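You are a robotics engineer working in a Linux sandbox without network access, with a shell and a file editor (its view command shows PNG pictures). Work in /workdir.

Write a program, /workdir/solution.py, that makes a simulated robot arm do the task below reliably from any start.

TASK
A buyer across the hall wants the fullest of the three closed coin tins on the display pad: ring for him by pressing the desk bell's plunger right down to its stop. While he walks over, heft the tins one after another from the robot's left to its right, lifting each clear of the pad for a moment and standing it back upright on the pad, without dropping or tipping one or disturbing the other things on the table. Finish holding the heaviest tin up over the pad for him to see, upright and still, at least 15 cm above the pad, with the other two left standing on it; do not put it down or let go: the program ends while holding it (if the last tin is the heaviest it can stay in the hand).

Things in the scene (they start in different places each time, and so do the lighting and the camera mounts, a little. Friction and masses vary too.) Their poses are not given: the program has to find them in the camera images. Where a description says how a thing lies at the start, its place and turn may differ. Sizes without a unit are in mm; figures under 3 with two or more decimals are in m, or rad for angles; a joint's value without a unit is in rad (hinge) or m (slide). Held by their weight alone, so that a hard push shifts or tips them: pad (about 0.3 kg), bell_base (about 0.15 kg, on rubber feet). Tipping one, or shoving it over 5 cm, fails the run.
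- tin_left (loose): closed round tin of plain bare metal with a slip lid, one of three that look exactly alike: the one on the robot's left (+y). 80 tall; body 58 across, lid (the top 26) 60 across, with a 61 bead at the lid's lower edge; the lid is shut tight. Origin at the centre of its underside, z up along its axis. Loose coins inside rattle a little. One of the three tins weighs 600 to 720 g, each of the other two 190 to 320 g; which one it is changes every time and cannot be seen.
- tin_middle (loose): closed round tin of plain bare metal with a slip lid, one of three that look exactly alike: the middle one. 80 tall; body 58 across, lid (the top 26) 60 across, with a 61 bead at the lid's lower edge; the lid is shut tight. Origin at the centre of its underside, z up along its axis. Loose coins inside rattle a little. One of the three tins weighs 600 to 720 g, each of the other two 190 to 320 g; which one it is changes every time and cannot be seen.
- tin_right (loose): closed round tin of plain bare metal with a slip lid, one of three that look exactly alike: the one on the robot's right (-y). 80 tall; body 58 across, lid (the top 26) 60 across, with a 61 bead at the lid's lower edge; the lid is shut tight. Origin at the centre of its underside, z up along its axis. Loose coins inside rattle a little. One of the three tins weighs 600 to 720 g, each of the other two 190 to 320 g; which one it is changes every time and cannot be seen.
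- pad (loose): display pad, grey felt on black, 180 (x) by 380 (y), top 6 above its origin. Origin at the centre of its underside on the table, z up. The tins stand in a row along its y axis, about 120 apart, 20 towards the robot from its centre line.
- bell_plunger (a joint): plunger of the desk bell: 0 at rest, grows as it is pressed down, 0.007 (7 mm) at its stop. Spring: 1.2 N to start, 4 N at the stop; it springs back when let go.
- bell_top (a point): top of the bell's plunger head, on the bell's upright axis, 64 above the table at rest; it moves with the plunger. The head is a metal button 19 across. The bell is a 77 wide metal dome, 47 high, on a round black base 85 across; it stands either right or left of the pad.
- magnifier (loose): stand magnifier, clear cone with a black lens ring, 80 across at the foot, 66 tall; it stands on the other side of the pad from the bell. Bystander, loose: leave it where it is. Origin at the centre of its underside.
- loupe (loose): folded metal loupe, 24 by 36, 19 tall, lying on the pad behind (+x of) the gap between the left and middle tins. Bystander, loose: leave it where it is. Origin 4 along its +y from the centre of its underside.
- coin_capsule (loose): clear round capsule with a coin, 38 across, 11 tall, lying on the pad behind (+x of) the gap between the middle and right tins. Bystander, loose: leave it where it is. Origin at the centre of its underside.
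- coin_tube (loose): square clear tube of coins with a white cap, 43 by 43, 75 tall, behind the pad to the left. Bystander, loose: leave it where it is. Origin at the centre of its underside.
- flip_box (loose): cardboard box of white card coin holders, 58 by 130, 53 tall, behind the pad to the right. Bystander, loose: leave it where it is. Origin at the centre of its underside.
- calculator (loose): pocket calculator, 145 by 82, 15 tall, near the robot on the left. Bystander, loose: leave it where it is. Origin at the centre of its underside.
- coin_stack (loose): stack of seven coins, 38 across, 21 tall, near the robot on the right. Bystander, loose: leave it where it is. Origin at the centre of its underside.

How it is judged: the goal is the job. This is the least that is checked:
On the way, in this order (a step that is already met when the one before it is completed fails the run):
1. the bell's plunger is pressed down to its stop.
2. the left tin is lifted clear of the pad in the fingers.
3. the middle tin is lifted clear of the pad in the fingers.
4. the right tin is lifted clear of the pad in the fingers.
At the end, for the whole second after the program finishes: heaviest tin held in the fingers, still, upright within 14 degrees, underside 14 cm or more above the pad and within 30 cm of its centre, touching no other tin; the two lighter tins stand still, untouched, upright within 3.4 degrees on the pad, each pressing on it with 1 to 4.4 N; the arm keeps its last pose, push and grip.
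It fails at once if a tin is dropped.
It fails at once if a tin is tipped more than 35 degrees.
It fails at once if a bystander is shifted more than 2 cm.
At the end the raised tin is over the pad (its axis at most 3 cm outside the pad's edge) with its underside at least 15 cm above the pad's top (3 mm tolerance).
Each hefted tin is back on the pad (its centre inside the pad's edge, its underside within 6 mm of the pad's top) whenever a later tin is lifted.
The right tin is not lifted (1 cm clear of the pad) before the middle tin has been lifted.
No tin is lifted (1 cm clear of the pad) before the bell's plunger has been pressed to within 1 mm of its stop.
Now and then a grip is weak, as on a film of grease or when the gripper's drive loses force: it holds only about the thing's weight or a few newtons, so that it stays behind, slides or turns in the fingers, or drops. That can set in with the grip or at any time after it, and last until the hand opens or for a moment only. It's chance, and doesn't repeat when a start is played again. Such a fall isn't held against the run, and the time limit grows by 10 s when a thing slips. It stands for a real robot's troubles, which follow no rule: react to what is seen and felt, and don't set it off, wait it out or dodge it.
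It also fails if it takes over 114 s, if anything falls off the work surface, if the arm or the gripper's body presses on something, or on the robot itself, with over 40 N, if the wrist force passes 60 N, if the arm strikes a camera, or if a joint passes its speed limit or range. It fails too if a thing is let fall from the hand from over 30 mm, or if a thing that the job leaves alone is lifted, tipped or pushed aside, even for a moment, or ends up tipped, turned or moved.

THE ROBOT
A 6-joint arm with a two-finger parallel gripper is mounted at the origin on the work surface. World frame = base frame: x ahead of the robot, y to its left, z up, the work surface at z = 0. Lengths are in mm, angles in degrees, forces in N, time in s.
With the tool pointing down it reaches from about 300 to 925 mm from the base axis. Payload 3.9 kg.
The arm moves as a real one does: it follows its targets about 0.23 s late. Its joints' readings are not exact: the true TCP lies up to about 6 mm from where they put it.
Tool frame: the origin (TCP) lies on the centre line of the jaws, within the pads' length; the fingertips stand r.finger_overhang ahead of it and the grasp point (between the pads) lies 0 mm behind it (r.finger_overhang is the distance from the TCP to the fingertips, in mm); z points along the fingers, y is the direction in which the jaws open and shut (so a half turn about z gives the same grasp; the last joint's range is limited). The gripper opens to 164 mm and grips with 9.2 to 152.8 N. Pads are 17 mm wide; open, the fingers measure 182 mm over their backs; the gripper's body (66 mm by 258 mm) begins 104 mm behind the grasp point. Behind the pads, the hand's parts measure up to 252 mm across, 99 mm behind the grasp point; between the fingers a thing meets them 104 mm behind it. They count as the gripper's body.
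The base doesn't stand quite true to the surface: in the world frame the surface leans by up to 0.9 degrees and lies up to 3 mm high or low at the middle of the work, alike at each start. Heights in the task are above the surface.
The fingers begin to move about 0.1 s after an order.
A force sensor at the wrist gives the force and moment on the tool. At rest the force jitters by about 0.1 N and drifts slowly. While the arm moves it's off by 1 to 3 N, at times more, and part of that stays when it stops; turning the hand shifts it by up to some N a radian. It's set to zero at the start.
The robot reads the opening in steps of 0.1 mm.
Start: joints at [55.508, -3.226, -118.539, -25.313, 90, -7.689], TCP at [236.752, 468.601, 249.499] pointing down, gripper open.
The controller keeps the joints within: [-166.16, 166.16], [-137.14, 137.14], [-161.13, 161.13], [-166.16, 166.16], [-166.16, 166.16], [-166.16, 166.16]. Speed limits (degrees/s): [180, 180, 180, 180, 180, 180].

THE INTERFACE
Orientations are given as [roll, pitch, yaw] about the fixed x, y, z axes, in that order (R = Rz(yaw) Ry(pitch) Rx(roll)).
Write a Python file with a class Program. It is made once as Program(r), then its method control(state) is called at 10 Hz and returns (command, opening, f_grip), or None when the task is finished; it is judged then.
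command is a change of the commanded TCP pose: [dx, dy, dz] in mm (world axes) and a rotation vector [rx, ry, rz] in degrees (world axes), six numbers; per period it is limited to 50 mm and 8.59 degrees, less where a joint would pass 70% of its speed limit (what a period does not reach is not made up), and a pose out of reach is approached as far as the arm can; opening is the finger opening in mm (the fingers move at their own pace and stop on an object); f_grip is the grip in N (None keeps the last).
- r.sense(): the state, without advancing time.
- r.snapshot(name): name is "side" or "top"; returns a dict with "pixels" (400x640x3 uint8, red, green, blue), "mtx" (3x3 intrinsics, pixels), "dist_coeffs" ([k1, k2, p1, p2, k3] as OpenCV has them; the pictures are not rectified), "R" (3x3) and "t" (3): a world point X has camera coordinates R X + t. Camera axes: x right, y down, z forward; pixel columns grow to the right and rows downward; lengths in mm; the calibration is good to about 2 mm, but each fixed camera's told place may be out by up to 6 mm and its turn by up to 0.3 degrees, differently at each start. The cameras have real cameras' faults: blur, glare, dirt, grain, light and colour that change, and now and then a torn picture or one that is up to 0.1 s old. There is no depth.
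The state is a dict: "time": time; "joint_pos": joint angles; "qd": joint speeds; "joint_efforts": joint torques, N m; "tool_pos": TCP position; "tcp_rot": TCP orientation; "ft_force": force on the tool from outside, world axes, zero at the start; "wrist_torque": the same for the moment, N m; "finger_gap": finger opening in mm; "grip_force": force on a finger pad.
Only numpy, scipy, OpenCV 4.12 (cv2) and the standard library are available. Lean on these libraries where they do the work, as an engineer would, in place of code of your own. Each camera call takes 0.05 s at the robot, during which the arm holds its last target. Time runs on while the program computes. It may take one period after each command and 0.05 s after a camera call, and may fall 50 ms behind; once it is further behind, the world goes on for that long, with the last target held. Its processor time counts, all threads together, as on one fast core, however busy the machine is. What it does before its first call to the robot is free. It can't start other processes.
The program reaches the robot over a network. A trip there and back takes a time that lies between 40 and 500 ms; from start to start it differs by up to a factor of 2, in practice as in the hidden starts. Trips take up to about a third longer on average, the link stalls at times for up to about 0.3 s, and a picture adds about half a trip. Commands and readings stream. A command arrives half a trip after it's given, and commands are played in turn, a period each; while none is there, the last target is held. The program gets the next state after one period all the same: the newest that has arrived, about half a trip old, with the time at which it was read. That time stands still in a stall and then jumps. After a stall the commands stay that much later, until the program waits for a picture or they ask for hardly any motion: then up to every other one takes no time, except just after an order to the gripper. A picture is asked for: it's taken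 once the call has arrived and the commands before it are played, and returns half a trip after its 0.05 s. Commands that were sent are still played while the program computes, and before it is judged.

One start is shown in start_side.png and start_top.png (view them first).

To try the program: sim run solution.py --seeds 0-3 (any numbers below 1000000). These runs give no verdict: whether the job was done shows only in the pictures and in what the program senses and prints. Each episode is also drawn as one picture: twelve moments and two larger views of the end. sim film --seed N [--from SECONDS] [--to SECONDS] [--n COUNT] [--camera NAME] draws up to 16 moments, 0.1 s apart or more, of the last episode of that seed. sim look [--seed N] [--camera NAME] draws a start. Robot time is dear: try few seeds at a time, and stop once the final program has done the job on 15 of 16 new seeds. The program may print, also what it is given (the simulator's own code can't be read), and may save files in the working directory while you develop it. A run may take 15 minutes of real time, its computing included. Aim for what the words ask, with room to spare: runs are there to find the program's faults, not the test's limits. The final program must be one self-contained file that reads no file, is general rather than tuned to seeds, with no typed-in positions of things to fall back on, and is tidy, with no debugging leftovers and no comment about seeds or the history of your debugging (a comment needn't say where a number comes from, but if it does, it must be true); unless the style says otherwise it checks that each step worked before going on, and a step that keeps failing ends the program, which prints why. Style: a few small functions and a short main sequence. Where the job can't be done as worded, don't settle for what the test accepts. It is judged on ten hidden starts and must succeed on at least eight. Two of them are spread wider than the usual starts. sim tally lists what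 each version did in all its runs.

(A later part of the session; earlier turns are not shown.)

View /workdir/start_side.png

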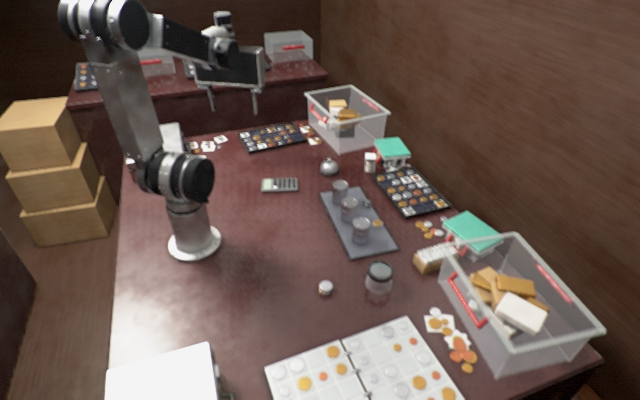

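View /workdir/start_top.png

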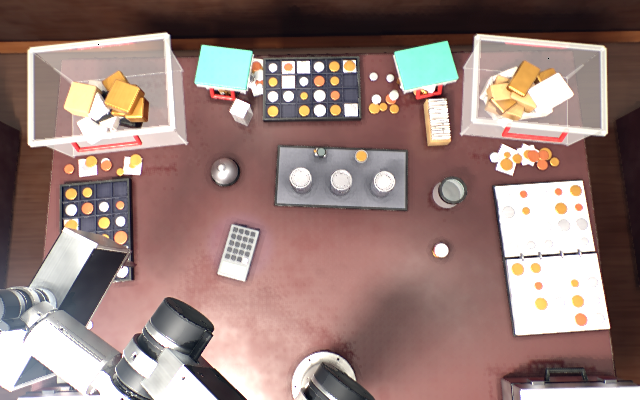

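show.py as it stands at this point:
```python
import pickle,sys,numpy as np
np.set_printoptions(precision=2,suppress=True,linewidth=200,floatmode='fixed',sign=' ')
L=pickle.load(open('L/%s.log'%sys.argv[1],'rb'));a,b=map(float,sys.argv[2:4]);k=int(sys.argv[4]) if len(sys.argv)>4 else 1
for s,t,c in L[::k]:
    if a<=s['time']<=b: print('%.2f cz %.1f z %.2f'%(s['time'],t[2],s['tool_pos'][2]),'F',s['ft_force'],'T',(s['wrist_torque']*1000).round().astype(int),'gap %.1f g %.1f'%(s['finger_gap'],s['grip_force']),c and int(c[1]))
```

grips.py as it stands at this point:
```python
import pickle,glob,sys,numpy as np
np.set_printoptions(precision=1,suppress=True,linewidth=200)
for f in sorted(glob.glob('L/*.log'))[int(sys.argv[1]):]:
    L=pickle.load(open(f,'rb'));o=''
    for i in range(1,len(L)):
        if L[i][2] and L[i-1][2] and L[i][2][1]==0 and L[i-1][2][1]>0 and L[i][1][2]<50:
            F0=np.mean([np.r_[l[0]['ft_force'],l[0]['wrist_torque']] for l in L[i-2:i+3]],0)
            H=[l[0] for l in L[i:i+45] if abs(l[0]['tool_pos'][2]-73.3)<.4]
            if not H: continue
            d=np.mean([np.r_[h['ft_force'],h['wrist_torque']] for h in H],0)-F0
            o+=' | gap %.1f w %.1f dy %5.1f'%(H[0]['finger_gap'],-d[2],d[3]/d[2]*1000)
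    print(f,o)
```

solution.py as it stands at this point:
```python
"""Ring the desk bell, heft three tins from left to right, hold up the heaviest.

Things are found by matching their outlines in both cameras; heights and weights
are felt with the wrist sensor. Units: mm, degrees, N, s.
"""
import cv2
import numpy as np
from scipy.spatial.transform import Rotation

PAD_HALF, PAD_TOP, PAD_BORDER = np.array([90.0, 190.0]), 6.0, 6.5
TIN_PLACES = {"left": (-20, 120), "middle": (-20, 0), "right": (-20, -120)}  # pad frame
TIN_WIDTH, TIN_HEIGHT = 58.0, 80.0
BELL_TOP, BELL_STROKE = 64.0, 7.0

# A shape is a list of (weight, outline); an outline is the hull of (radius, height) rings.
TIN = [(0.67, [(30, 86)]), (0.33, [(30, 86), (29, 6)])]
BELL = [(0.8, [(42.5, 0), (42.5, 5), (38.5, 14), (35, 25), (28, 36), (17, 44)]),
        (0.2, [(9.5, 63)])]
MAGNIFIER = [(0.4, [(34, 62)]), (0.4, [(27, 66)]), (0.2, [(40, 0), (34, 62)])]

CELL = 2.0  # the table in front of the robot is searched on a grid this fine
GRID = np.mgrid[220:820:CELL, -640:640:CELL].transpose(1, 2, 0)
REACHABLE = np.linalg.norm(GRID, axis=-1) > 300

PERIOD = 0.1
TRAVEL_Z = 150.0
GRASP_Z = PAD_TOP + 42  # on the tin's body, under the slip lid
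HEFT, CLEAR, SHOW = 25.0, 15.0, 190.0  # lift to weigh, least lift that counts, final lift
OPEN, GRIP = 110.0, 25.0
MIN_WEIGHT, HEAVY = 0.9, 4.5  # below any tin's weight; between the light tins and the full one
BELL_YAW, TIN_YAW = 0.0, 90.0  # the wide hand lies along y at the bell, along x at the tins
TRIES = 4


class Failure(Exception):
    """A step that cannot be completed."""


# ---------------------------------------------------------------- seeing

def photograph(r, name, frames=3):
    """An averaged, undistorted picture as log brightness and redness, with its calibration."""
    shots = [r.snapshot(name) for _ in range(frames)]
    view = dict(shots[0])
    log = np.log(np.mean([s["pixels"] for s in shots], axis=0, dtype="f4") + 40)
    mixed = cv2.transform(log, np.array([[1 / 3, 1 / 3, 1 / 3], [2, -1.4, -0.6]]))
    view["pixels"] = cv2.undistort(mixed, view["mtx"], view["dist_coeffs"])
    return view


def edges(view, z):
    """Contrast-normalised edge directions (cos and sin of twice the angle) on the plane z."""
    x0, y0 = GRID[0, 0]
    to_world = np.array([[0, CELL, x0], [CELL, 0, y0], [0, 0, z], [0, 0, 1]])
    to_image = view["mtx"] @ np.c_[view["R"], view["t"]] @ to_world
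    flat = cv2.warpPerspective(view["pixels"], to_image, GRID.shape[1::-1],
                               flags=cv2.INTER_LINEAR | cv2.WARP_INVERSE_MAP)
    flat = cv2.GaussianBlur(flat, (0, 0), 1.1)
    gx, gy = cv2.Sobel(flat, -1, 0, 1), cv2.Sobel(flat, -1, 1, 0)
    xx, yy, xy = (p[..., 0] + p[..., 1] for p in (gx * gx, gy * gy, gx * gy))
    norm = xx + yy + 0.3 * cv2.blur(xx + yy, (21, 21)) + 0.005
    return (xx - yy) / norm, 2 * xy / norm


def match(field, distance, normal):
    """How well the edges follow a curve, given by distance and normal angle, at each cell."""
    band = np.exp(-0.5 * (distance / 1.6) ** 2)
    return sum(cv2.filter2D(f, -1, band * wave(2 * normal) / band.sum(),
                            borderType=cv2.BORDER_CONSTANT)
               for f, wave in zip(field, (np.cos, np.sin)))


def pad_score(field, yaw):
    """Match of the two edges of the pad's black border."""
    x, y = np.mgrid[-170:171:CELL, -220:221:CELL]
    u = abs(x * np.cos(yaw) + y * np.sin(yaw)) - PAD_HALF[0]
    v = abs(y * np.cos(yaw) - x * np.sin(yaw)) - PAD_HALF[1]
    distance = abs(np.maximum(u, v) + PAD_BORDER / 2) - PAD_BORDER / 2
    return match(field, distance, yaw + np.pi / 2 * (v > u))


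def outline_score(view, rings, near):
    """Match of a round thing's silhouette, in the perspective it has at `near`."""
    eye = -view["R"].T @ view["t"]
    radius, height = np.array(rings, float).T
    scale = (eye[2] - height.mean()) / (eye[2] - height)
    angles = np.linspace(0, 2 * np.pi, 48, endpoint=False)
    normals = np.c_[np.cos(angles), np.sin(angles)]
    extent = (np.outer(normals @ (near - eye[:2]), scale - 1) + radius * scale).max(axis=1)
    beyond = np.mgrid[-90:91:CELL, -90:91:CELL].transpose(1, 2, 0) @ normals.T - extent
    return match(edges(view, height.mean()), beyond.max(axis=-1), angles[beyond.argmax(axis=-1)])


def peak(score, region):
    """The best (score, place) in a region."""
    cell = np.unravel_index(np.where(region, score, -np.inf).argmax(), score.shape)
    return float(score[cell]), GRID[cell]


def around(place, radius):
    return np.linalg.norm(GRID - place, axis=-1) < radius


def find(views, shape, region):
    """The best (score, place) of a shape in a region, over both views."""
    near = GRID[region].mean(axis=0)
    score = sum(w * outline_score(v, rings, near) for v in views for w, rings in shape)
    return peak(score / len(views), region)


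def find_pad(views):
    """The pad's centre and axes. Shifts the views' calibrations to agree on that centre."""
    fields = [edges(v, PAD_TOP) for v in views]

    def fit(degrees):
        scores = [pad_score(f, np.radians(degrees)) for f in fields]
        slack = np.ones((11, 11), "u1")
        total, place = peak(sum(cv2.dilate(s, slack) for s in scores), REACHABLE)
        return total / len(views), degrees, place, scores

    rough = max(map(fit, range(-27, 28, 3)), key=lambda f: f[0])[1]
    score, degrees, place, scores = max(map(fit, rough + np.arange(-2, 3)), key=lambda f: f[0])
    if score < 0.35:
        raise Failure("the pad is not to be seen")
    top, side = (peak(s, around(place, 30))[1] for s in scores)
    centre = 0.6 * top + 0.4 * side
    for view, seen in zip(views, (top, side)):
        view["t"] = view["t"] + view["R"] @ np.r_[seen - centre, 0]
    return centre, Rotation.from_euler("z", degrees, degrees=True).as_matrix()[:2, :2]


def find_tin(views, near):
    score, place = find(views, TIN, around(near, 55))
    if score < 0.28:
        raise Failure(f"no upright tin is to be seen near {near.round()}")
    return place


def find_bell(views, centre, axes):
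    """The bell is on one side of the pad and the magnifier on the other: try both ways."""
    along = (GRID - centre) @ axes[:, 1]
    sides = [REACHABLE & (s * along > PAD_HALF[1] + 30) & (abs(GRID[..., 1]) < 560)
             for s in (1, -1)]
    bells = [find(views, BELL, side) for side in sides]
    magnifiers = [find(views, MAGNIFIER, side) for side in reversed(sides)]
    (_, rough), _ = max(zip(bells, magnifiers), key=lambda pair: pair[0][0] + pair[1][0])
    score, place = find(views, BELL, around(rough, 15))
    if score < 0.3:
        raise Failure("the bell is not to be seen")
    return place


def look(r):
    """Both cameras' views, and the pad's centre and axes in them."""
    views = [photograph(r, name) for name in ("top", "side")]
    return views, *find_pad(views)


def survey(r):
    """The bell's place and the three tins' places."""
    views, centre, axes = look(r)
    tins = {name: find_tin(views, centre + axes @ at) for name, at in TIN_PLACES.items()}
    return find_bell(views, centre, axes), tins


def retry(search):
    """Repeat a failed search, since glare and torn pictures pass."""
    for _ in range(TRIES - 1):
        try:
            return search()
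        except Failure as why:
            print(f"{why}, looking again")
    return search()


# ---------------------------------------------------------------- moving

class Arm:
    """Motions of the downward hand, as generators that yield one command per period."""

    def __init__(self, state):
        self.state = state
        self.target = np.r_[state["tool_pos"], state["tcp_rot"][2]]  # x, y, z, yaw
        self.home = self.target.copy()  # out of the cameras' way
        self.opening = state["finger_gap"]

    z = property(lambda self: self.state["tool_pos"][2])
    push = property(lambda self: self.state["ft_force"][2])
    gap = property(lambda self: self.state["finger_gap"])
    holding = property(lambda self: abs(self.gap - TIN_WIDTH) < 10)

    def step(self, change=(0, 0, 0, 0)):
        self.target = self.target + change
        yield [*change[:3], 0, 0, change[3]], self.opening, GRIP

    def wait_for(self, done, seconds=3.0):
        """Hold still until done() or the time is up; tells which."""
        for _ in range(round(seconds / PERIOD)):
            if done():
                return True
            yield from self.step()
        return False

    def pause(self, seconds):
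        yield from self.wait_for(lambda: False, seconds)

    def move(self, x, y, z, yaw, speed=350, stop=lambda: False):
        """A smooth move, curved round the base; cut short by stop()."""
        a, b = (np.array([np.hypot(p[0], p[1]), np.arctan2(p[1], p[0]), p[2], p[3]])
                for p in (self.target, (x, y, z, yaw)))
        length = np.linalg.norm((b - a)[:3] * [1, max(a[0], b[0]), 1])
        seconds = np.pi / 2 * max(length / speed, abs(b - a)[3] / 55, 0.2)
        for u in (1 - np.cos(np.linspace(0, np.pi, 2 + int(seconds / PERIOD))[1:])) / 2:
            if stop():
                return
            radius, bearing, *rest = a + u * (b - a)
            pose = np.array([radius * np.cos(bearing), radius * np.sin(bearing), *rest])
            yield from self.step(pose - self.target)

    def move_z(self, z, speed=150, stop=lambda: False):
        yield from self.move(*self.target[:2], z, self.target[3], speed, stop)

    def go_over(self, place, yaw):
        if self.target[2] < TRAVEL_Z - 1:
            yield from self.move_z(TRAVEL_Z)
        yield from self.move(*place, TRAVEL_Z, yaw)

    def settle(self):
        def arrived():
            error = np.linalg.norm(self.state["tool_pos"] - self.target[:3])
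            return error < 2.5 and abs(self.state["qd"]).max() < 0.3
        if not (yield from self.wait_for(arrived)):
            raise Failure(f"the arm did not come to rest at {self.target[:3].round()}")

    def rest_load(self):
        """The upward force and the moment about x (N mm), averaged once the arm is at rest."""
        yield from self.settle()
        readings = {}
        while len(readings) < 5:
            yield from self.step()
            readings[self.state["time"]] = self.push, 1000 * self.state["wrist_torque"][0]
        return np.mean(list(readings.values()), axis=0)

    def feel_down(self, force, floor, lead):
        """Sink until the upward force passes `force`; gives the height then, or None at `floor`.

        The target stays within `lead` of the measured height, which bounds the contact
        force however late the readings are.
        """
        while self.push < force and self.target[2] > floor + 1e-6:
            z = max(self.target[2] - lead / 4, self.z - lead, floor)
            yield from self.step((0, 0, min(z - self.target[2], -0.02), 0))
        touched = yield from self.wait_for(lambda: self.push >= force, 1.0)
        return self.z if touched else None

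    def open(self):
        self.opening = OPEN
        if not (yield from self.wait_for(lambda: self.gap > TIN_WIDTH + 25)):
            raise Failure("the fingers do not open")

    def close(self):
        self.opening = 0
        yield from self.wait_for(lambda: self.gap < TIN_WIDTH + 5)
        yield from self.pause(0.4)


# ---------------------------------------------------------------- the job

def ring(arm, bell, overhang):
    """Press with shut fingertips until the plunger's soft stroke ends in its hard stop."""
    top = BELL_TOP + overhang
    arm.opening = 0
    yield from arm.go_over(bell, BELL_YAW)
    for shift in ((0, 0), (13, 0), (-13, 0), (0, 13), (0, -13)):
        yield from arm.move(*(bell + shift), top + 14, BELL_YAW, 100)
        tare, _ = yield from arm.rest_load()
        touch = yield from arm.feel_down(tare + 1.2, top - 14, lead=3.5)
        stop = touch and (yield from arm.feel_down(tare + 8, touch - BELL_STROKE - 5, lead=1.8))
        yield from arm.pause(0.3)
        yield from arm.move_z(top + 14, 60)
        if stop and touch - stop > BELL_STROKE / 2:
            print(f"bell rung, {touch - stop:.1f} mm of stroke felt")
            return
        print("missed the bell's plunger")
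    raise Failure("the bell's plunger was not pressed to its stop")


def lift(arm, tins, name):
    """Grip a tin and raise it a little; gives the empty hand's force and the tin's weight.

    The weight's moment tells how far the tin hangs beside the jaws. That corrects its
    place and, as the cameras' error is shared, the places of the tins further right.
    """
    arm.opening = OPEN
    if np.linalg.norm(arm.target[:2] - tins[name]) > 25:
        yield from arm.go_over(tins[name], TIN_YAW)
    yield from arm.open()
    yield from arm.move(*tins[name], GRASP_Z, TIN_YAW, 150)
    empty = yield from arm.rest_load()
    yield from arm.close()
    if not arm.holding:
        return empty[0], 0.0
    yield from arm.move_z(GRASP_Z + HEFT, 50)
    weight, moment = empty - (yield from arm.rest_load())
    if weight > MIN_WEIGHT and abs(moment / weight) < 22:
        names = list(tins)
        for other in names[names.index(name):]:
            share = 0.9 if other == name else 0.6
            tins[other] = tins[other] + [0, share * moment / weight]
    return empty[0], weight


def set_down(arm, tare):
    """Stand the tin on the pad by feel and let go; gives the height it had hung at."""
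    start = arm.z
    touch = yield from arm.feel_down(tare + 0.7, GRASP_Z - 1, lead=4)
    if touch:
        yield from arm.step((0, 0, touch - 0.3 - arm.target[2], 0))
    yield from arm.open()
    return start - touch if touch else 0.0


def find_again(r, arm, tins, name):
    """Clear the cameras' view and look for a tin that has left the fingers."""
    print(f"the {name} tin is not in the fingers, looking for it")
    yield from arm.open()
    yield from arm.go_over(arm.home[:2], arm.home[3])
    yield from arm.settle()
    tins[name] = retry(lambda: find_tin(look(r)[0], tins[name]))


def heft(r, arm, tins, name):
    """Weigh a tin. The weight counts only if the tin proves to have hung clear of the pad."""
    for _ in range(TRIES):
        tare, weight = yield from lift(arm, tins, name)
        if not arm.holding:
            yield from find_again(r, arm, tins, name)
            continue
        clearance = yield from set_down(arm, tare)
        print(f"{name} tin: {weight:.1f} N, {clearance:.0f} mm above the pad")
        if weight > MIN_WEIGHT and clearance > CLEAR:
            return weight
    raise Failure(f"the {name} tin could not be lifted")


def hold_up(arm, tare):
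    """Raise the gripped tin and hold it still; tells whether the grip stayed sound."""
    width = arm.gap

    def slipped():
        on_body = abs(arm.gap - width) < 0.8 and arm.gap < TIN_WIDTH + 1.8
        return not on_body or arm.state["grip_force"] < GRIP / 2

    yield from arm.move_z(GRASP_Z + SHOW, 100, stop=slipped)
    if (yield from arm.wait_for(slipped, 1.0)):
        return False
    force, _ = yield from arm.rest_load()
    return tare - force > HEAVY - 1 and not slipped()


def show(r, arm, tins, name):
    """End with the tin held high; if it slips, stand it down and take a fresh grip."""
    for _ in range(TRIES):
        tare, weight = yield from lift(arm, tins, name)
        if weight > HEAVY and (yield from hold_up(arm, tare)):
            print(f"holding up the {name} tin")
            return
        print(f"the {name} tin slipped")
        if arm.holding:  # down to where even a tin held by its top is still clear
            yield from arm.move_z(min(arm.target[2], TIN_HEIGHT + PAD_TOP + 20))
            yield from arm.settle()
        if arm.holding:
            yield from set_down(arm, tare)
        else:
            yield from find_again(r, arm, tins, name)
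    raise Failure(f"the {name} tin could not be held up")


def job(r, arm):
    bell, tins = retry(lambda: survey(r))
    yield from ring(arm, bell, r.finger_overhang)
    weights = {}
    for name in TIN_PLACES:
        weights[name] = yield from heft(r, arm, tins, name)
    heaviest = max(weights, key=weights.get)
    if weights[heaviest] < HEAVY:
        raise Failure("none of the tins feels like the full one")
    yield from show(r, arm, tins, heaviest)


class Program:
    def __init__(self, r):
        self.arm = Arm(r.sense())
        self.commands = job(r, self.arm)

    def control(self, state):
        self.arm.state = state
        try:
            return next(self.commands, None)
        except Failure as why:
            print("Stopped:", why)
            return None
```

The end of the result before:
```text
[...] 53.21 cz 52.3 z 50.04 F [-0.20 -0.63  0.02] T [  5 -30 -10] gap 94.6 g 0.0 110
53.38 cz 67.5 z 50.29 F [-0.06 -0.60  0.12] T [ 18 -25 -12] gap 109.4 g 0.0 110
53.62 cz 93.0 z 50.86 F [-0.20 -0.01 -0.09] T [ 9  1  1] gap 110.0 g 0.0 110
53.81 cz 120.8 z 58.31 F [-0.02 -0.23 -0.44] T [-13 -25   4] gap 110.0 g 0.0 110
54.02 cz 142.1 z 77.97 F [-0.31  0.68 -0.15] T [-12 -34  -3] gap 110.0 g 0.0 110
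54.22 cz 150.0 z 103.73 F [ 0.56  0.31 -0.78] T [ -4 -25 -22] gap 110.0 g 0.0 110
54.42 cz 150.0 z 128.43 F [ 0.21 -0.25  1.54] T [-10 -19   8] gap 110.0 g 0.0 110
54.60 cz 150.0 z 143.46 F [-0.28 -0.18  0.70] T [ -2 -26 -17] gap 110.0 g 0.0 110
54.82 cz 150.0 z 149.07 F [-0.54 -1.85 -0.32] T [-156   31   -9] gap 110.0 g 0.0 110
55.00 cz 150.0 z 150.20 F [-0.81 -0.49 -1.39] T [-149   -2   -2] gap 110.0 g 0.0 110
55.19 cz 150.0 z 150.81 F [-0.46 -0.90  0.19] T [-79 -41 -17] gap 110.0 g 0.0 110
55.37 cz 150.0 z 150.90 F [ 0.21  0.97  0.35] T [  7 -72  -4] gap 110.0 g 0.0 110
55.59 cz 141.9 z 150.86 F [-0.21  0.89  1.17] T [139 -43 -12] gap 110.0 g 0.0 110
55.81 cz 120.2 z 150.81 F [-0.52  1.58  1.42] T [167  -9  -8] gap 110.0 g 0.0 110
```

```bash
cd /workdir; python3 - <<'E'
s=open('solution.py').read()
def rep(a,b):
    global s
    assert s.count(a)==1,a
    s=s.replace(a,b)
rep("TRAVEL_Z = 150.0","TRAVEL_Z = 175.0")
rep("GRASP_Z - 1, lead=4)","GRASP_Z - 1, lead=3.5)")
rep("touch - stop > BELL_STROKE / 2","touch - stop > BELL_STROKE / 3")
rep('["grip_force"] < GRIP / 2','["grip_force"] < 0.8 * GRIP')
rep('''def find_tin(views, near):
    score, place = find(views, TIN, around(near, 55))
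    if score < 0.28:''','''def find_tin(views, near, least=0.28):
    score, place = find(views, TIN, around(near, 55))
    if score < least:''')
rep("find_tin(look(r)[0], tins[name]))","find_tin(look(r)[0], tins[name], least=0.36))")
open('solution.py','w').write(s)
E
cat > inj.txt <<'E'

_survey=survey
def survey(r):
    b,t=_survey(r); return b+[0,-BELLOFF],t
_step=Arm.step
def step(self,change=(0,0,0,0)):
    for c,o,g in _step(self,change):
        if o==0 and self.holding and self.target[2]>DROPZ and self.z>74 and not hasattr(self,'n') and self.state['time']>40: self.n=4; print('inject',self.state['time'],self.z)
        if getattr(self,'n',0)>0:
            self.n-=1
            if MODE=='drop': o=64
            else: g=10
        yield c,o,g
Arm.step=step
E
(cat solution.py inj.txt; echo "BELLOFF=22;DROPZ=170;MODE='drop'"; cat wrap.txt) > inj1.py; (cat solution.py inj.txt; echo "BELLOFF=0;DROPZ=190;MODE='sag'"; cat wrap.txt) > inj2.py; sim run inj1.py --seeds 24; sim run inj2.py --seeds 26
```

```text
seed 24: ran (113.8 s, 2.73 s of it while the program computed)
  peaks (forces smoothed over 0.04 s; joint_speed as a share of its limit): {'wrist_N': 14.63, 'joint_speed': 0.39}
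  printed:
    log 4968195926
    missed the bell's plunger
    missed the bell's plunger
    missed the bell's plunger
    bell rung, 7.2 mm of stroke felt
    left tin: 7.3 N, 25 mm above the pad
    middle tin: 2.8 N, 25 mm above the pad
    right tin: 2.2 N, 25 mm above the pad
    inject 90.3167 123.86813230355878
    the left tin slipped
    the left tin is not in the fingers, looking for it
    holding up the left tin
seed 24 drawn, picture: /workdir/pics/film_39_24.png
1 run
seed 26: ran (92.79 s, 1.66 s of it while the program computed)
  peaks (forces smoothed over 0.04 s; joint_speed as a share of its limit): {'wrist_N': 26.02, 'joint_speed': 0.18}
  printed:
    log 5037029051
    bell rung, 6.7 mm of stroke felt
    left tin: 2.7 N, 25 mm above the pad
    middle tin: 1.7 N, 23 mm above the pad
    right tin: 6.4 N, 25 mm above the pad
    inject 67.925 136.14435240000913
    the right tin slipped
    holding up the right tin
seed 26 drawn, picture: /workdir/pics/film_40_26.png
1 run
```

View /workdir/pics/film_39_24.png

```bash
cd /workdir; python3 show.py 4968195926 10 34 4 | cut -c1-110; python3 show.py 4968195926 90 95 3 | cut -c1-110;  python3 grips.py 22
```

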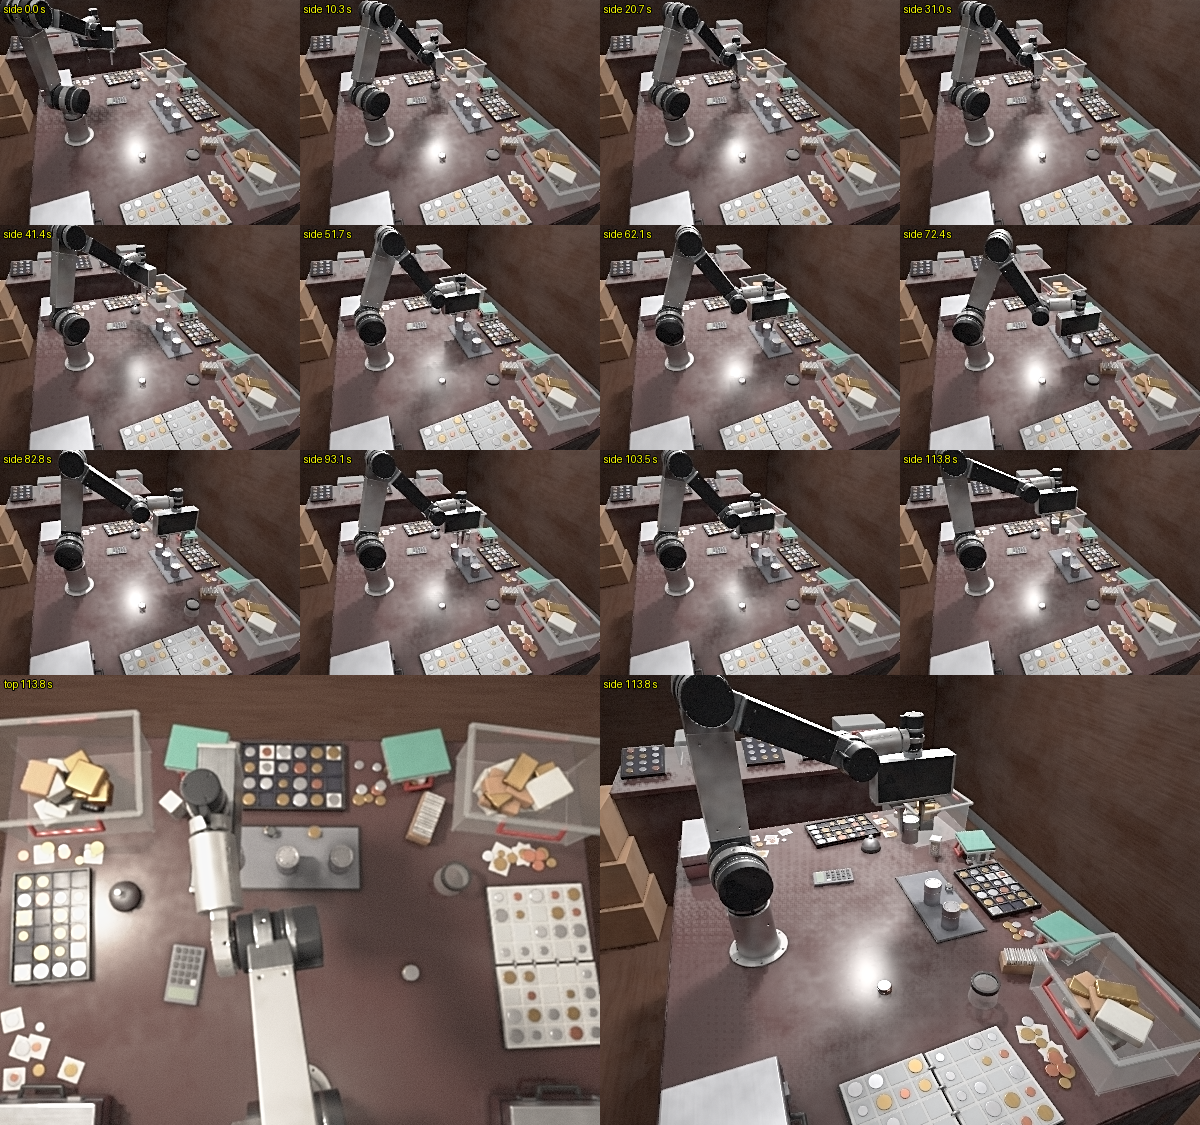

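```text
10.18 cz 73.4 z 76.92 F [-0.31  0.45  0.09] T [-3 -3  0] gap 0.5 g 0.0 0
10.62 cz 70.7 z 74.23 F [-0.28  0.27  0.33] T [-7 10 -4] gap 0.5 g 0.0 0
11.02 cz 68.2 z 71.68 F [ 0.15  0.67  0.29] T [ -4  -7 -17] gap 0.5 g 0.0 0
11.40 cz 65.8 z 69.33 F [-0.07  0.39  0.28] T [-1  4 -1] gap 0.5 g 0.0 0
11.80 cz 63.4 z 66.87 F [ 0.19  0.16 -0.04] T [  1 -13 -14] gap 0.5 g 0.0 0
12.21 cz 61.0 z 64.32 F [ 0.17  0.38  0.02] T [ 2 -6 -4] gap 0.5 g 0.0 0
12.62 cz 61.0 z 61.86 F [ 0.11  0.29  0.14] T [ -3 -21 -16] gap 0.5 g 0.0 0
12.92 cz 61.0 z 61.37 F [ 0.14  0.14 -0.08] T [-6 -1  6] gap 0.5 g 0.0 0
13.42 cz 61.0 z 61.30 F [ 0.29  0.22  0.10] T [ -3 -16   7] gap 0.5 g 0.0 0
13.80 cz 69.6 z 61.30 F [ 0.19  0.21  0.02] T [ -1 -10  -9] gap 0.5 g 0.0 0
14.22 cz 87.9 z 65.36 F [ 0.56  0.65 -0.89] T [ -4 -16 -12] gap 0.5 g 0.0 0
14.60 cz 89.0 z 83.75 F [ 0.39  0.36  0.01] T [ -9 -19 -12] gap 0.5 g 0.0 0
15.01 cz 89.0 z 89.94 F [ 0.00  1.11  0.02] T [-14 -33 -26] gap 0.5 g 0.0 0
15.37 cz 89.0 z 89.40 F [ 0.22  0.42  0.02] T [ -9 -11 -13] gap 0.5 g 0.0 0
15.81 cz 89.0 z 89.31 F [ 0.11  0.50 -0.05] T [-13  -2 -12] gap 0.5 g 0.0 0
16.21 cz 86.4 z 89.31 F [ 0.10  0.39 -0.11] T [-7 -5 -9] gap 0.5 g 0.0 0
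16.57 cz 84.7 z 88.19 F [-0.08  0.05  0.17] T [ -9 -13 -23] gap 0.5 g 0.0 0
17.00 cz 82.0 z 85.51 F [ 0.02  0.35  0.14] T [  1  -4 -18] gap 0.5 g 0.0 0
17.39 cz 79.6 z 83.06 F [-0.09  0.32 -0.34] T [  3 -19  -8] gap 0.5 g 0.0 0
17.82 cz 76.9 z 80.43 F [ 0.03  0.56 -0.10] T [  1 -18 -17] gap 0.5 g 0.0 0
18.22 cz 74.4 z 77.93 F [ 0.04  0.76 -0.30] T [ -3   1 -14] gap 0.5 g 0.0 0
18.60 cz 72.1 z 75.58 F [ 0.44  0.86 -0.15] T [  3 -21 -19] gap 0.5 g 0.0 0
19.02 cz 69.5 z 73.00 F [ 0.44  0.13  0.01] T [ -9 -19 -11] gap 0.5 g 0.0 0
19.41 cz 67.0 z 70.54 F [ 0.16  0.35  0.06] T [ 13 -16 -10] gap 0.5 g 0.0 0
19.81 cz 64.5 z 67.98 F [ 0.13  0.16 -0.05] T [-10 -11  -8] gap 0.5 g 0.0 0
20.19 cz 62.1 z 65.59 F [ 0.12  0.32  0.15] T [ -5 -12  -4] gap 0.5 g 0.0 0
20.60 cz 61.0 z 63.07 F [ 0.01  0.28 -0.21] T [  4 -15 -18] gap 0.5 g 0.0 0
21.01 cz 61.0 z 61.39 F [ 0.26  0.20 -0.22] T [-13 -16   1] gap 0.5 g 0.0 0
21.41 cz 61.0 z 61.32 F [ 0.16  0.17 -0.17] T [  1 -10  -1] gap 0.5 g 0.0 0
21.82 cz 62.1 z 61.33 F [ 0.25  0.20 -0.26] T [ -3 -12  -6] gap 0.5 g 0.0 0
22.21 cz 80.4 z 61.36 F [ 0.30  0.35 -0.14] T [  3 -24 -19] gap 0.5 g 0.0 0
22.61 cz 89.0 z 73.98 F [ 0.33  0.48 -0.37] T [ -1 -21 -19] gap 0.5 g 0.0 0
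23.01 cz 89.0 z 88.39 F [ 0.65  0.82  0.21] T [ -3 -84 -17] gap 0.5 g 0.0 0
23.37 cz 89.0 z 89.33 F [-0.67  0.34 -0.65] T [  7  30 -12] gap 0.5 g 0.0 0
23.82 cz 89.0 z 89.30 F [ 0.18  0.65  0.09] T [  2   5 -25] gap 0.5 g 0.0 0
24.22 cz 89.0 z 89.33 F [ 0.26  0.55  0.11] T [ -4  -5 -26] gap 0.5 g 0.0 0
24.57 cz 85.8 z 89.32 F [ 0.27  0.72  0.02] T [ -6 -24 -20] gap 0.5 g 0.0 0
24.99 cz 84.1 z 87.56 F [ 0.12  0.41  0.07] T [  2  -9 -24] gap 0.5 g 0.0 0
25.40 cz 81.9 z 85.41 F [ 0.46  0.33 -0.24] T [-10  -3   1] gap 0.5 g 0.0 0
25.82 cz 79.4 z 82.90 F [ 0.12  0.68  0.46] T [  8   4 -20] gap 0.5 g 0.0 0
26.21 cz 76.9 z 80.37 F [ 0.08  0.38  0.48] T [ -2   4 -20] gap 0.5 g 0.0 0
26.62 cz 74.3 z 77.84 F [ 0.06  0.82  0.19] T [ -2  -9 -23] gap 0.5 g 0.0 0
27.01 cz 72.0 z 75.46 F [ 0.18  0.73  0.03] T [-15 -12 -25] gap 0.5 g 0.0 0
27.40 cz 69.7 z 73.19 F [ 0.04  0.60  0.09] T [-17  -5 -21] gap 0.5 g 0.0 0
27.70 cz 67.8 z 71.32 F [ 0.22  0.44 -0.13] T [ -8  -2 -12] gap 0.5 g 0.0 0
28.18 cz 65.2 z 68.71 F [ 0.15  0.53  0.19] T [ -1  -3 -15] gap 0.5 g 0.0 0
28.61 cz 62.9 z 66.41 F [ 0.32  0.82 -0.07] T [  7  -7 -24] gap 0.5 g 0.0 0
29.02 cz 61.0 z 63.93 F [ 0.52  0.98 -0.05] T [ -2 -14 -27] gap 0.5 g 0.0 0
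29.40 cz 61.0 z 61.71 F [ 0.32  0.59 -0.30] T [ -5 -19 -20] gap 0.5 g 0.0 0
29.79 cz 61.0 z 61.34 F [ 0.41  0.79 -0.25] T [ -5 -20 -13] gap 0.5 g 0.0 0
30.22 cz 61.0 z 61.34 F [ 0.36  0.70 -0.31] T [ -8 -26 -27] gap 0.5 g 0.0 0
30.61 cz 69.6 z 61.30 F [ 0.30  0.83 -0.29] T [  1 -16 -14] gap 0.5 g 0.0 0
31.02 cz 87.9 z 64.99 F [ 0.81  0.39 -0.66] T [ -3 -14 -26] gap 0.5 g 0.0 0
31.41 cz 89.0 z 83.69 F [-0.18  0.18 -0.36] T [ -1 -13   0] gap 0.5 g 0.0 0
31.80 cz 89.0 z 89.86 F [-0.36  0.26 -0.14] T [  8 -22 -14] gap 0.5 g 0.0 0
32.20 cz 89.0 z 89.33 F [ 0.35  0.73  0.25] T [  6   0 -17] gap 0.5 g 0.0 0
32.62 cz 89.0 z 89.33 F [ 0.16  0.73  0.09] T [ -3 -20 -25] gap 0.5 g 0.0 0
32.99 cz 87.2 z 89.36 F [-0.04  0.60  0.01] T [ -2 -26  -5] gap 0.5 g 0.0 0
33.40 cz 85.0 z 88.49 F [-0.26  0.94  0.04] T [ 11  -9 -21] gap 0.5 g 0.0 0
33.82 cz 82.4 z 85.92 F [ 0.30  0.81  0.10] T [ -2 -12 -22] gap 0.5 g 0.0 0
90.11 cz 155.5 z 106.22 F [-0.49 -0.09 -7.47] T [-22   1   4] gap 58.8 g 25.0 0
90.33 cz 184.8 z 125.38 F [ 0.12 -0.26 -6.60] T [-8  3  0] gap 58.8 g 25.0 64
90.69 cz 200.4 z 158.75 F [-0.57  0.21 -6.69] T [ 10 -80  -9] gap 59.0 g 8.4 0
91.01 cz 174.2 z 186.20 F [-0.25 -0.04 -0.70] T [  3  -7 -18] gap 64.0 g 0.0 0
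91.31 cz 134.2 z 197.78 F [ 0.07 -0.26  1.42] T [-4 -9  6] gap 36.8 g 0.0 0
91.58 cz 108.0 z 175.09 F [-0.36 -0.00  0.49] T [-10 -15 -10] gap 1.4 g 0.0 0
91.92 cz 106.0 z 133.54 F [-0.67  0.13 -0.82] T [-13   3  -6] gap 0.5 g 0.0 0
92.22 cz 106.0 z 110.39 F [ 0.29  0.19 -1.07] T [ 8 -3 -5] gap 0.5 g 0.0 0
92.49 cz 106.0 z 106.87 F [-0.06  0.02 -0.19] T [ -4 -13  -5] gap 0.5 g 0.0 0
92.79 cz 106.0 z 106.43 F [-0.12  0.04  0.12] T [  1 -22  -3] gap 0.5 g 0.0 110
93.12 cz 106.0 z 106.30 F [ 0.01  0.21 -0.12] T [  8 -18  11] gap 28.8 g 0.0 110
93.41 cz 106.0 z 106.28 F [ 0.04  0.22 -0.01] T [ 5 -4 -9] gap 72.2 g 0.0 110
93.72 cz 127.3 z 106.29 F [ 0.01  0.04 -0.06] T [-11 -14  -7] gap 109.2 g 0.0 110
93.98 cz 164.9 z 108.47 F [-0.10  0.25 -1.51] T [ 7 16 -1] gap 110.0 g 0.0 110
94.31 cz 175.0 z 140.12 F [-0.66  0.20  0.18] T [  8 -12   2] gap 110.0 g 0.0 110
94.62 cz 175.0 z 169.44 F [ 0.73  0.01  0.48] T [-34 -19  11] gap 110.0 g 0.0 110
94.90 cz 175.0 z 175.32 F [ 0.03 -0.62 -0.12] T [-80 -77  -3] gap 110.0 g 0.0 110
L/4968195926.log  | gap 58.8 w 7.4 dy   1.0 | gap 58.8 w 2.7 dy  -6.1 | gap 58.8 w 2.2 dy   2.8 | gap 58.8 w 6.5 dy   2.3 | gap 58.9 w 7.1 dy   1.1
L/5037029051.log  | gap 58.8 w 2.7 dy   4.7 | gap 58.8 w 1.7 dy   0.6 | gap 58.8 w 6.4 dy  -6.5 | gap 58.8 w 6.3 dy  -1.3 | gap 58.8 w 5.8 dy   1.9
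```

```bash
cd /workdir; python3 - <<'E'
s=open('solution.py').read()
def rep(a,b):
    global s
    assert s.count(a)==1,a
    s=s.replace(a,b)
rep("((0, 0), (13, 0), (-13, 0), (0, 13), (0, -13))","((0, 0), (0, 13), (0, -13), (13, 0), (-13, 0))")
rep('''            yield from arm.move_z(min(arm.target[2], TIN_HEIGHT + PAD_TOP + 20))
''','''            low = min(arm.target[2], PAD_TOP + TIN_HEIGHT + 20)
            yield from arm.move_z(low, stop=lambda: not arm.holding)
''')
open('solution.py','w').write(s)
E
sed -n '1,40p;160,420p' solution.py; sim run solution.py --seeds 100-107 | grep -v -e drawn -e printed
```

```text
"""Ring the desk bell, heft three tins from left to right, hold up the heaviest.

Things are found by matching their outlines in both cameras; heights and weights
are felt with the wrist sensor. Units: mm, degrees, N, s.
"""
import cv2
import numpy as np
from scipy.spatial.transform import Rotation

PAD_HALF, PAD_TOP, PAD_BORDER = np.array([90.0, 190.0]), 6.0, 6.5
TIN_PLACES = {"left": (-20, 120), "middle": (-20, 0), "right": (-20, -120)}  # pad frame
TIN_WIDTH, TIN_HEIGHT = 58.0, 80.0
BELL_TOP, BELL_STROKE = 64.0, 7.0

# A shape is a list of (weight, outline); an outline is the hull of (radius, height) rings.
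TIN = [(0.67, [(30, 86)]), (0.33, [(30, 86), (29, 6)])]
BELL = [(0.8, [(42.5, 0), (42.5, 5), (38.5, 14), (35, 25), (28, 36), (17, 44)]),
        (0.2, [(9.5, 63)])]
MAGNIFIER = [(0.4, [(34, 62)]), (0.4, [(27, 66)]), (0.2, [(40, 0), (34, 62)])]

CELL = 2.0  # the table in front of the robot is searched on a grid this fine
GRID = np.mgrid[220:820:CELL, -640:640:CELL].transpose(1, 2, 0)
REACHABLE = np.linalg.norm(GRID, axis=-1) > 300

PERIOD = 0.1
TRAVEL_Z = 175.0
GRASP_Z = PAD_TOP + 42  # on the tin's body, under the slip lid
HEFT, CLEAR, SHOW = 25.0, 15.0, 190.0  # lift to weigh, least lift that counts, final lift
OPEN, GRIP = 110.0, 25.0
MIN_WEIGHT, HEAVY = 0.9, 4.5  # below any tin's weight; between the light tins and the full one
BELL_YAW, TIN_YAW = 0.0, 90.0  # the wide hand lies along y at the bell, along x at the tins
TRIES = 4


class Failure(Exception):
    """A step that cannot be completed."""


# ---------------------------------------------------------------- seeing

    """The bell's place and the three tins' places."""
    views, centre, axes = look(r)
    tins = {name: find_tin(views, centre + axes @ at) for name, at in TIN_PLACES.items()}
    return find_bell(views, centre, axes), tins


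def retry(search):
    """Repeat a failed search, since glare and torn pictures pass."""
    for _ in range(TRIES - 1):
        try:
            return search()
        except Failure as why:
            print(f"{why}, looking again")
    return search()


# ---------------------------------------------------------------- moving

class Arm:
    """Motions of the downward hand, as generators that yield one command per period."""

    def __init__(self, state):
        self.state = state
        self.target = np.r_[state["tool_pos"], state["tcp_rot"][2]]  # x, y, z, yaw
        self.home = self.target.copy()  # out of the cameras' way
        self.opening = state["finger_gap"]

    z = property(lambda self: self.state["tool_pos"][2])
    push = property(lambda self: self.state["ft_force"][2])
    gap = property(lambda self: self.state["finger_gap"])
    holding = property(lambda self: abs(self.gap - TIN_WIDTH) < 10)

    def step(self, change=(0, 0, 0, 0)):
        self.target = self.target + change
        yield [*change[:3], 0, 0, change[3]], self.opening, GRIP

    def wait_for(self, done, seconds=3.0):
        """Hold still until done() or the time is up; tells which."""
        for _ in range(round(seconds / PERIOD)):
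            if done():
                return True
            yield from self.step()
        return False

    def pause(self, seconds):
        yield from self.wait_for(lambda: False, seconds)

    def move(self, x, y, z, yaw, speed=350, stop=lambda: False):
        """A smooth move, curved round the base; cut short by stop()."""
        a, b = (np.array([np.hypot(p[0], p[1]), np.arctan2(p[1], p[0]), p[2], p[3]])
                for p in (self.target, (x, y, z, yaw)))
        length = np.linalg.norm((b - a)[:3] * [1, max(a[0], b[0]), 1])
        seconds = np.pi / 2 * max(length / speed, abs(b - a)[3] / 55, 0.2)
        for u in (1 - np.cos(np.linspace(0, np.pi, 2 + int(seconds / PERIOD))[1:])) / 2:
            if stop():
                return
            radius, bearing, *rest = a + u * (b - a)
            pose = np.array([radius * np.cos(bearing), radius * np.sin(bearing), *rest])
            yield from self.step(pose - self.target)

    def move_z(self, z, speed=150, stop=lambda: False):
        yield from self.move(*self.target[:2], z, self.target[3], speed, stop)

    def go_over(self, place, yaw):
        if self.target[2] < TRAVEL_Z - 1:
            yield from self.move_z(TRAVEL_Z)
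        yield from self.move(*place, TRAVEL_Z, yaw)

    def settle(self):
        def arrived():
            error = np.linalg.norm(self.state["tool_pos"] - self.target[:3])
            return error < 2.5 and abs(self.state["qd"]).max() < 0.3
        if not (yield from self.wait_for(arrived)):
            raise Failure(f"the arm did not come to rest at {self.target[:3].round()}")

    def rest_load(self):
        """The upward force and the moment about x (N mm), averaged once the arm is at rest."""
        yield from self.settle()
        readings = {}
        while len(readings) < 5:
            yield from self.step()
            readings[self.state["time"]] = self.push, 1000 * self.state["wrist_torque"][0]
        return np.mean(list(readings.values()), axis=0)

    def feel_down(self, force, floor, lead):
        """Sink until the upward force passes `force`; gives the height then, or None at `floor`.

        The target stays within `lead` of the measured height, which bounds the contact
        force however late the readings are.
        """
        while self.push < force and self.target[2] > floor + 1e-6:
            z = max(self.target[2] - lead / 4, self.z - lead, floor)
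            yield from self.step((0, 0, min(z - self.target[2], -0.02), 0))
        touched = yield from self.wait_for(lambda: self.push >= force, 1.0)
        return self.z if touched else None

    def open(self):
        self.opening = OPEN
        if not (yield from self.wait_for(lambda: self.gap > TIN_WIDTH + 25)):
            raise Failure("the fingers do not open")

    def close(self):
        self.opening = 0
        yield from self.wait_for(lambda: self.gap < TIN_WIDTH + 5)
        yield from self.pause(0.4)


# ---------------------------------------------------------------- the job

def ring(arm, bell, overhang):
    """Press with shut fingertips until the plunger's soft stroke ends in its hard stop."""
    top = BELL_TOP + overhang
    arm.opening = 0
    yield from arm.go_over(bell, BELL_YAW)
    for shift in ((0, 0), (0, 13), (0, -13), (13, 0), (-13, 0)):
        yield from arm.move(*(bell + shift), top + 14, BELL_YAW, 100)
        tare, _ = yield from arm.rest_load()
        touch = yield from arm.feel_down(tare + 1.2, top - 14, lead=3.5)
        stop = touch and (yield from arm.feel_down(tare + 8, touch - BELL_STROKE - 5, lead=1.8))
        yield from arm.pause(0.3)
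        yield from arm.move_z(top + 14, 60)
        if stop and touch - stop > BELL_STROKE / 3:
            print(f"bell rung, {touch - stop:.1f} mm of stroke felt")
            return
        print("missed the bell's plunger")
    raise Failure("the bell's plunger was not pressed to its stop")


def lift(arm, tins, name):
    """Grip a tin and raise it a little; gives the empty hand's force and the tin's weight.

    The weight's moment tells how far the tin hangs beside the jaws. That corrects its
    place and, as the cameras' error is shared, the places of the tins further right.
    """
    arm.opening = OPEN
    if np.linalg.norm(arm.target[:2] - tins[name]) > 25:
        yield from arm.go_over(tins[name], TIN_YAW)
    yield from arm.open()
    yield from arm.move(*tins[name], GRASP_Z, TIN_YAW, 150)
    empty = yield from arm.rest_load()
    yield from arm.close()
    if not arm.holding:
        return empty[0], 0.0
    yield from arm.move_z(GRASP_Z + HEFT, 50)
    weight, moment = empty - (yield from arm.rest_load())
    if weight > MIN_WEIGHT and abs(moment / weight) < 22:
        names = list(tins)
        for other in names[names.index(name):]:
            share = 0.9 if other == name else 0.6
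            tins[other] = tins[other] + [0, share * moment / weight]
    return empty[0], weight


def set_down(arm, tare):
    """Stand the tin on the pad by feel and let go; gives the height it had hung at."""
    start = arm.z
    touch = yield from arm.feel_down(tare + 0.7, GRASP_Z - 1, lead=3.5)
    if touch:
        yield from arm.step((0, 0, touch - 0.3 - arm.target[2], 0))
    yield from arm.open()
    return start - touch if touch else 0.0


def find_again(r, arm, tins, name):
    """Clear the cameras' view and look for a tin that has left the fingers."""
    print(f"the {name} tin is not in the fingers, looking for it")
    yield from arm.open()
    yield from arm.go_over(arm.home[:2], arm.home[3])
    yield from arm.settle()
    tins[name] = retry(lambda: find_tin(look(r)[0], tins[name], least=0.36))


def heft(r, arm, tins, name):
    """Weigh a tin. The weight counts only if the tin proves to have hung clear of the pad."""
    for _ in range(TRIES):
        tare, weight = yield from lift(arm, tins, name)
        if not arm.holding:
            yield from find_again(r, arm, tins, name)
            continue
        clearance = yield from set_down(arm, tare)
        print(f"{name} tin: {weight:.1f} N, {clearance:.0f} mm above the pad")
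        if weight > MIN_WEIGHT and clearance > CLEAR:
            return weight
    raise Failure(f"the {name} tin could not be lifted")


def hold_up(arm, tare):
    """Raise the gripped tin and hold it still; tells whether the grip stayed sound."""
    width = arm.gap

    def slipped():
        on_body = abs(arm.gap - width) < 0.8 and arm.gap < TIN_WIDTH + 1.8
        return not on_body or arm.state["grip_force"] < 0.8 * GRIP

    yield from arm.move_z(GRASP_Z + SHOW, 100, stop=slipped)
    if (yield from arm.wait_for(slipped, 1.0)):
        return False
    force, _ = yield from arm.rest_load()
    return tare - force > HEAVY - 1 and not slipped()


def show(r, arm, tins, name):
    """End with the tin held high; if it slips, stand it down and take a fresh grip."""
    for _ in range(TRIES):
        tare, weight = yield from lift(arm, tins, name)
        if weight > HEAVY and (yield from hold_up(arm, tare)):
            print(f"holding up the {name} tin")
            return
        print(f"the {name} tin slipped")
        if arm.holding:  # down to where even a tin held by its top is still clear
            low = min(arm.target[2], PAD_TOP + TIN_HEIGHT + 20)
            yield from arm.move_z(low, stop=lambda: not arm.holding)
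            yield from arm.settle()
        if arm.holding:
            yield from set_down(arm, tare)
        else:
            yield from find_again(r, arm, tins, name)
    raise Failure(f"the {name} tin could not be held up")


def job(r, arm):
    bell, tins = retry(lambda: survey(r))
    yield from ring(arm, bell, r.finger_overhang)
    weights = {}
    for name in TIN_PLACES:
        weights[name] = yield from heft(r, arm, tins, name)
    heaviest = max(weights, key=weights.get)
    if weights[heaviest] < HEAVY:
        raise Failure("none of the tins feels like the full one")
    yield from show(r, arm, tins, heaviest)


class Program:
    def __init__(self, r):
        self.arm = Arm(r.sense())
        self.commands = job(r, self.arm)

    def control(self, state):
        self.arm.state = state
        try:
            return next(self.commands, None)
        except Failure as why:
            print("Stopped:", why)
            return None
seed 100: ran (68.83 s, 1.59 s of it while the program computed)
  peaks (forces smoothed over 0.04 s; joint_speed as a share of its limit): {'wrist_N': 25.35, 'joint_speed': 0.38}
    bell rung, 6.9 mm of stroke felt
    left tin: 6.6 N, 25 mm above the pad
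    middle tin: 2.3 N, 25 mm above the pad
    right tin: 3.1 N, 20 mm above the pad
    holding up the left tin
seed 101: ran (76.54 s, 1.84 s of it while the program computed)
  peaks (forces smoothed over 0.04 s; joint_speed as a share of its limit): {'wrist_N': 15.8, 'joint_speed': 0.38}
    bell rung, 7.1 mm of stroke felt
    left tin: 2.1 N, 19 mm above the pad
    middle tin: 3.2 N, 25 mm above the pad
    right tin: 6.3 N, 25 mm above the pad
    the right tin slipped
    holding up the right tin
seed 102: ran (71.51 s, 1.62 s of it while the program computed)
  peaks (forces smoothed over 0.04 s; joint_speed as a share of its limit): {'wrist_N': 22.04, 'joint_speed': 0.22}
    bell rung, 7.2 mm of stroke felt
    left tin: 2.4 N, 25 mm above the pad
    middle tin: 2.7 N, 25 mm above the pad
    right tin: 6.5 N, 25 mm above the pad
    holding up the right tin
seed 103: ran (68.99 s, 1.65 s of it while the program computed)
  peaks (forces smoothed over 0.04 s; joint_speed as a share of its limit): {'wrist_N': 25.63, 'joint_speed': 0.37}
    bell rung, 7.0 mm of stroke felt
    left tin: 2.5 N, 25 mm above the pad
    middle tin: 7.1 N, 23 mm above the pad
    right tin: 2.9 N, 25 mm above the pad
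    holding up the middle tin
seed 104: ran (73.03 s, 1.75 s of it while the program computed)
  peaks (forces smoothed over 0.04 s; joint_speed as a share of its limit): {'wrist_N': 25.5, 'joint_speed': 0.18}
    bell rung, 5.9 mm of stroke felt
    left tin: 2.7 N, 25 mm above the pad
    middle tin: 2.0 N, 23 mm above the pad
    right tin: 6.1 N, 25 mm above the pad
    the right tin slipped
    holding up the right tin
seed 105: ran (72.67 s, 1.72 s of it while the program computed)
  peaks (forces smoothed over 0.04 s; joint_speed as a share of its limit): {'wrist_N': 20.51, 'joint_speed': 0.43}
    bell rung, 7.0 mm of stroke felt
    left tin: 3.1 N, 22 mm above the pad
    middle tin: 2.4 N, 25 mm above the pad
    right tin: 6.4 N, 25 mm above the pad
    the right tin slipped
    holding up the right tin
seed 106: ran (78.41 s, 1.59 s of it while the program computed)
  peaks (forces smoothed over 0.04 s; joint_speed as a share of its limit): {'wrist_N': 19.0, 'joint_speed': 0.17}
    bell rung, 7.4 mm of stroke felt
    left tin: 3.2 N, 19 mm above the pad
    middle tin: 2.3 N, 25 mm above the pad
    right tin: 0.6 N, 0 mm above the pad
    right tin: 6.1 N, 25 mm above the pad
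    holding up the right tin
seed 107: ran (74.68 s, 1.57 s of it while the program computed)
  peaks (forces smoothed over 0.04 s; joint_speed as a share of its limit): {'wrist_N': 18.26, 'joint_speed': 0.18}
    bell rung, 7.1 mm of stroke felt
    left tin: 6.6 N, 25 mm above the pad
    middle tin: 2.3 N, 25 mm above the pad
    right tin: 3.1 N, 25 mm above the pad
    holding up the left tin
8 run
```

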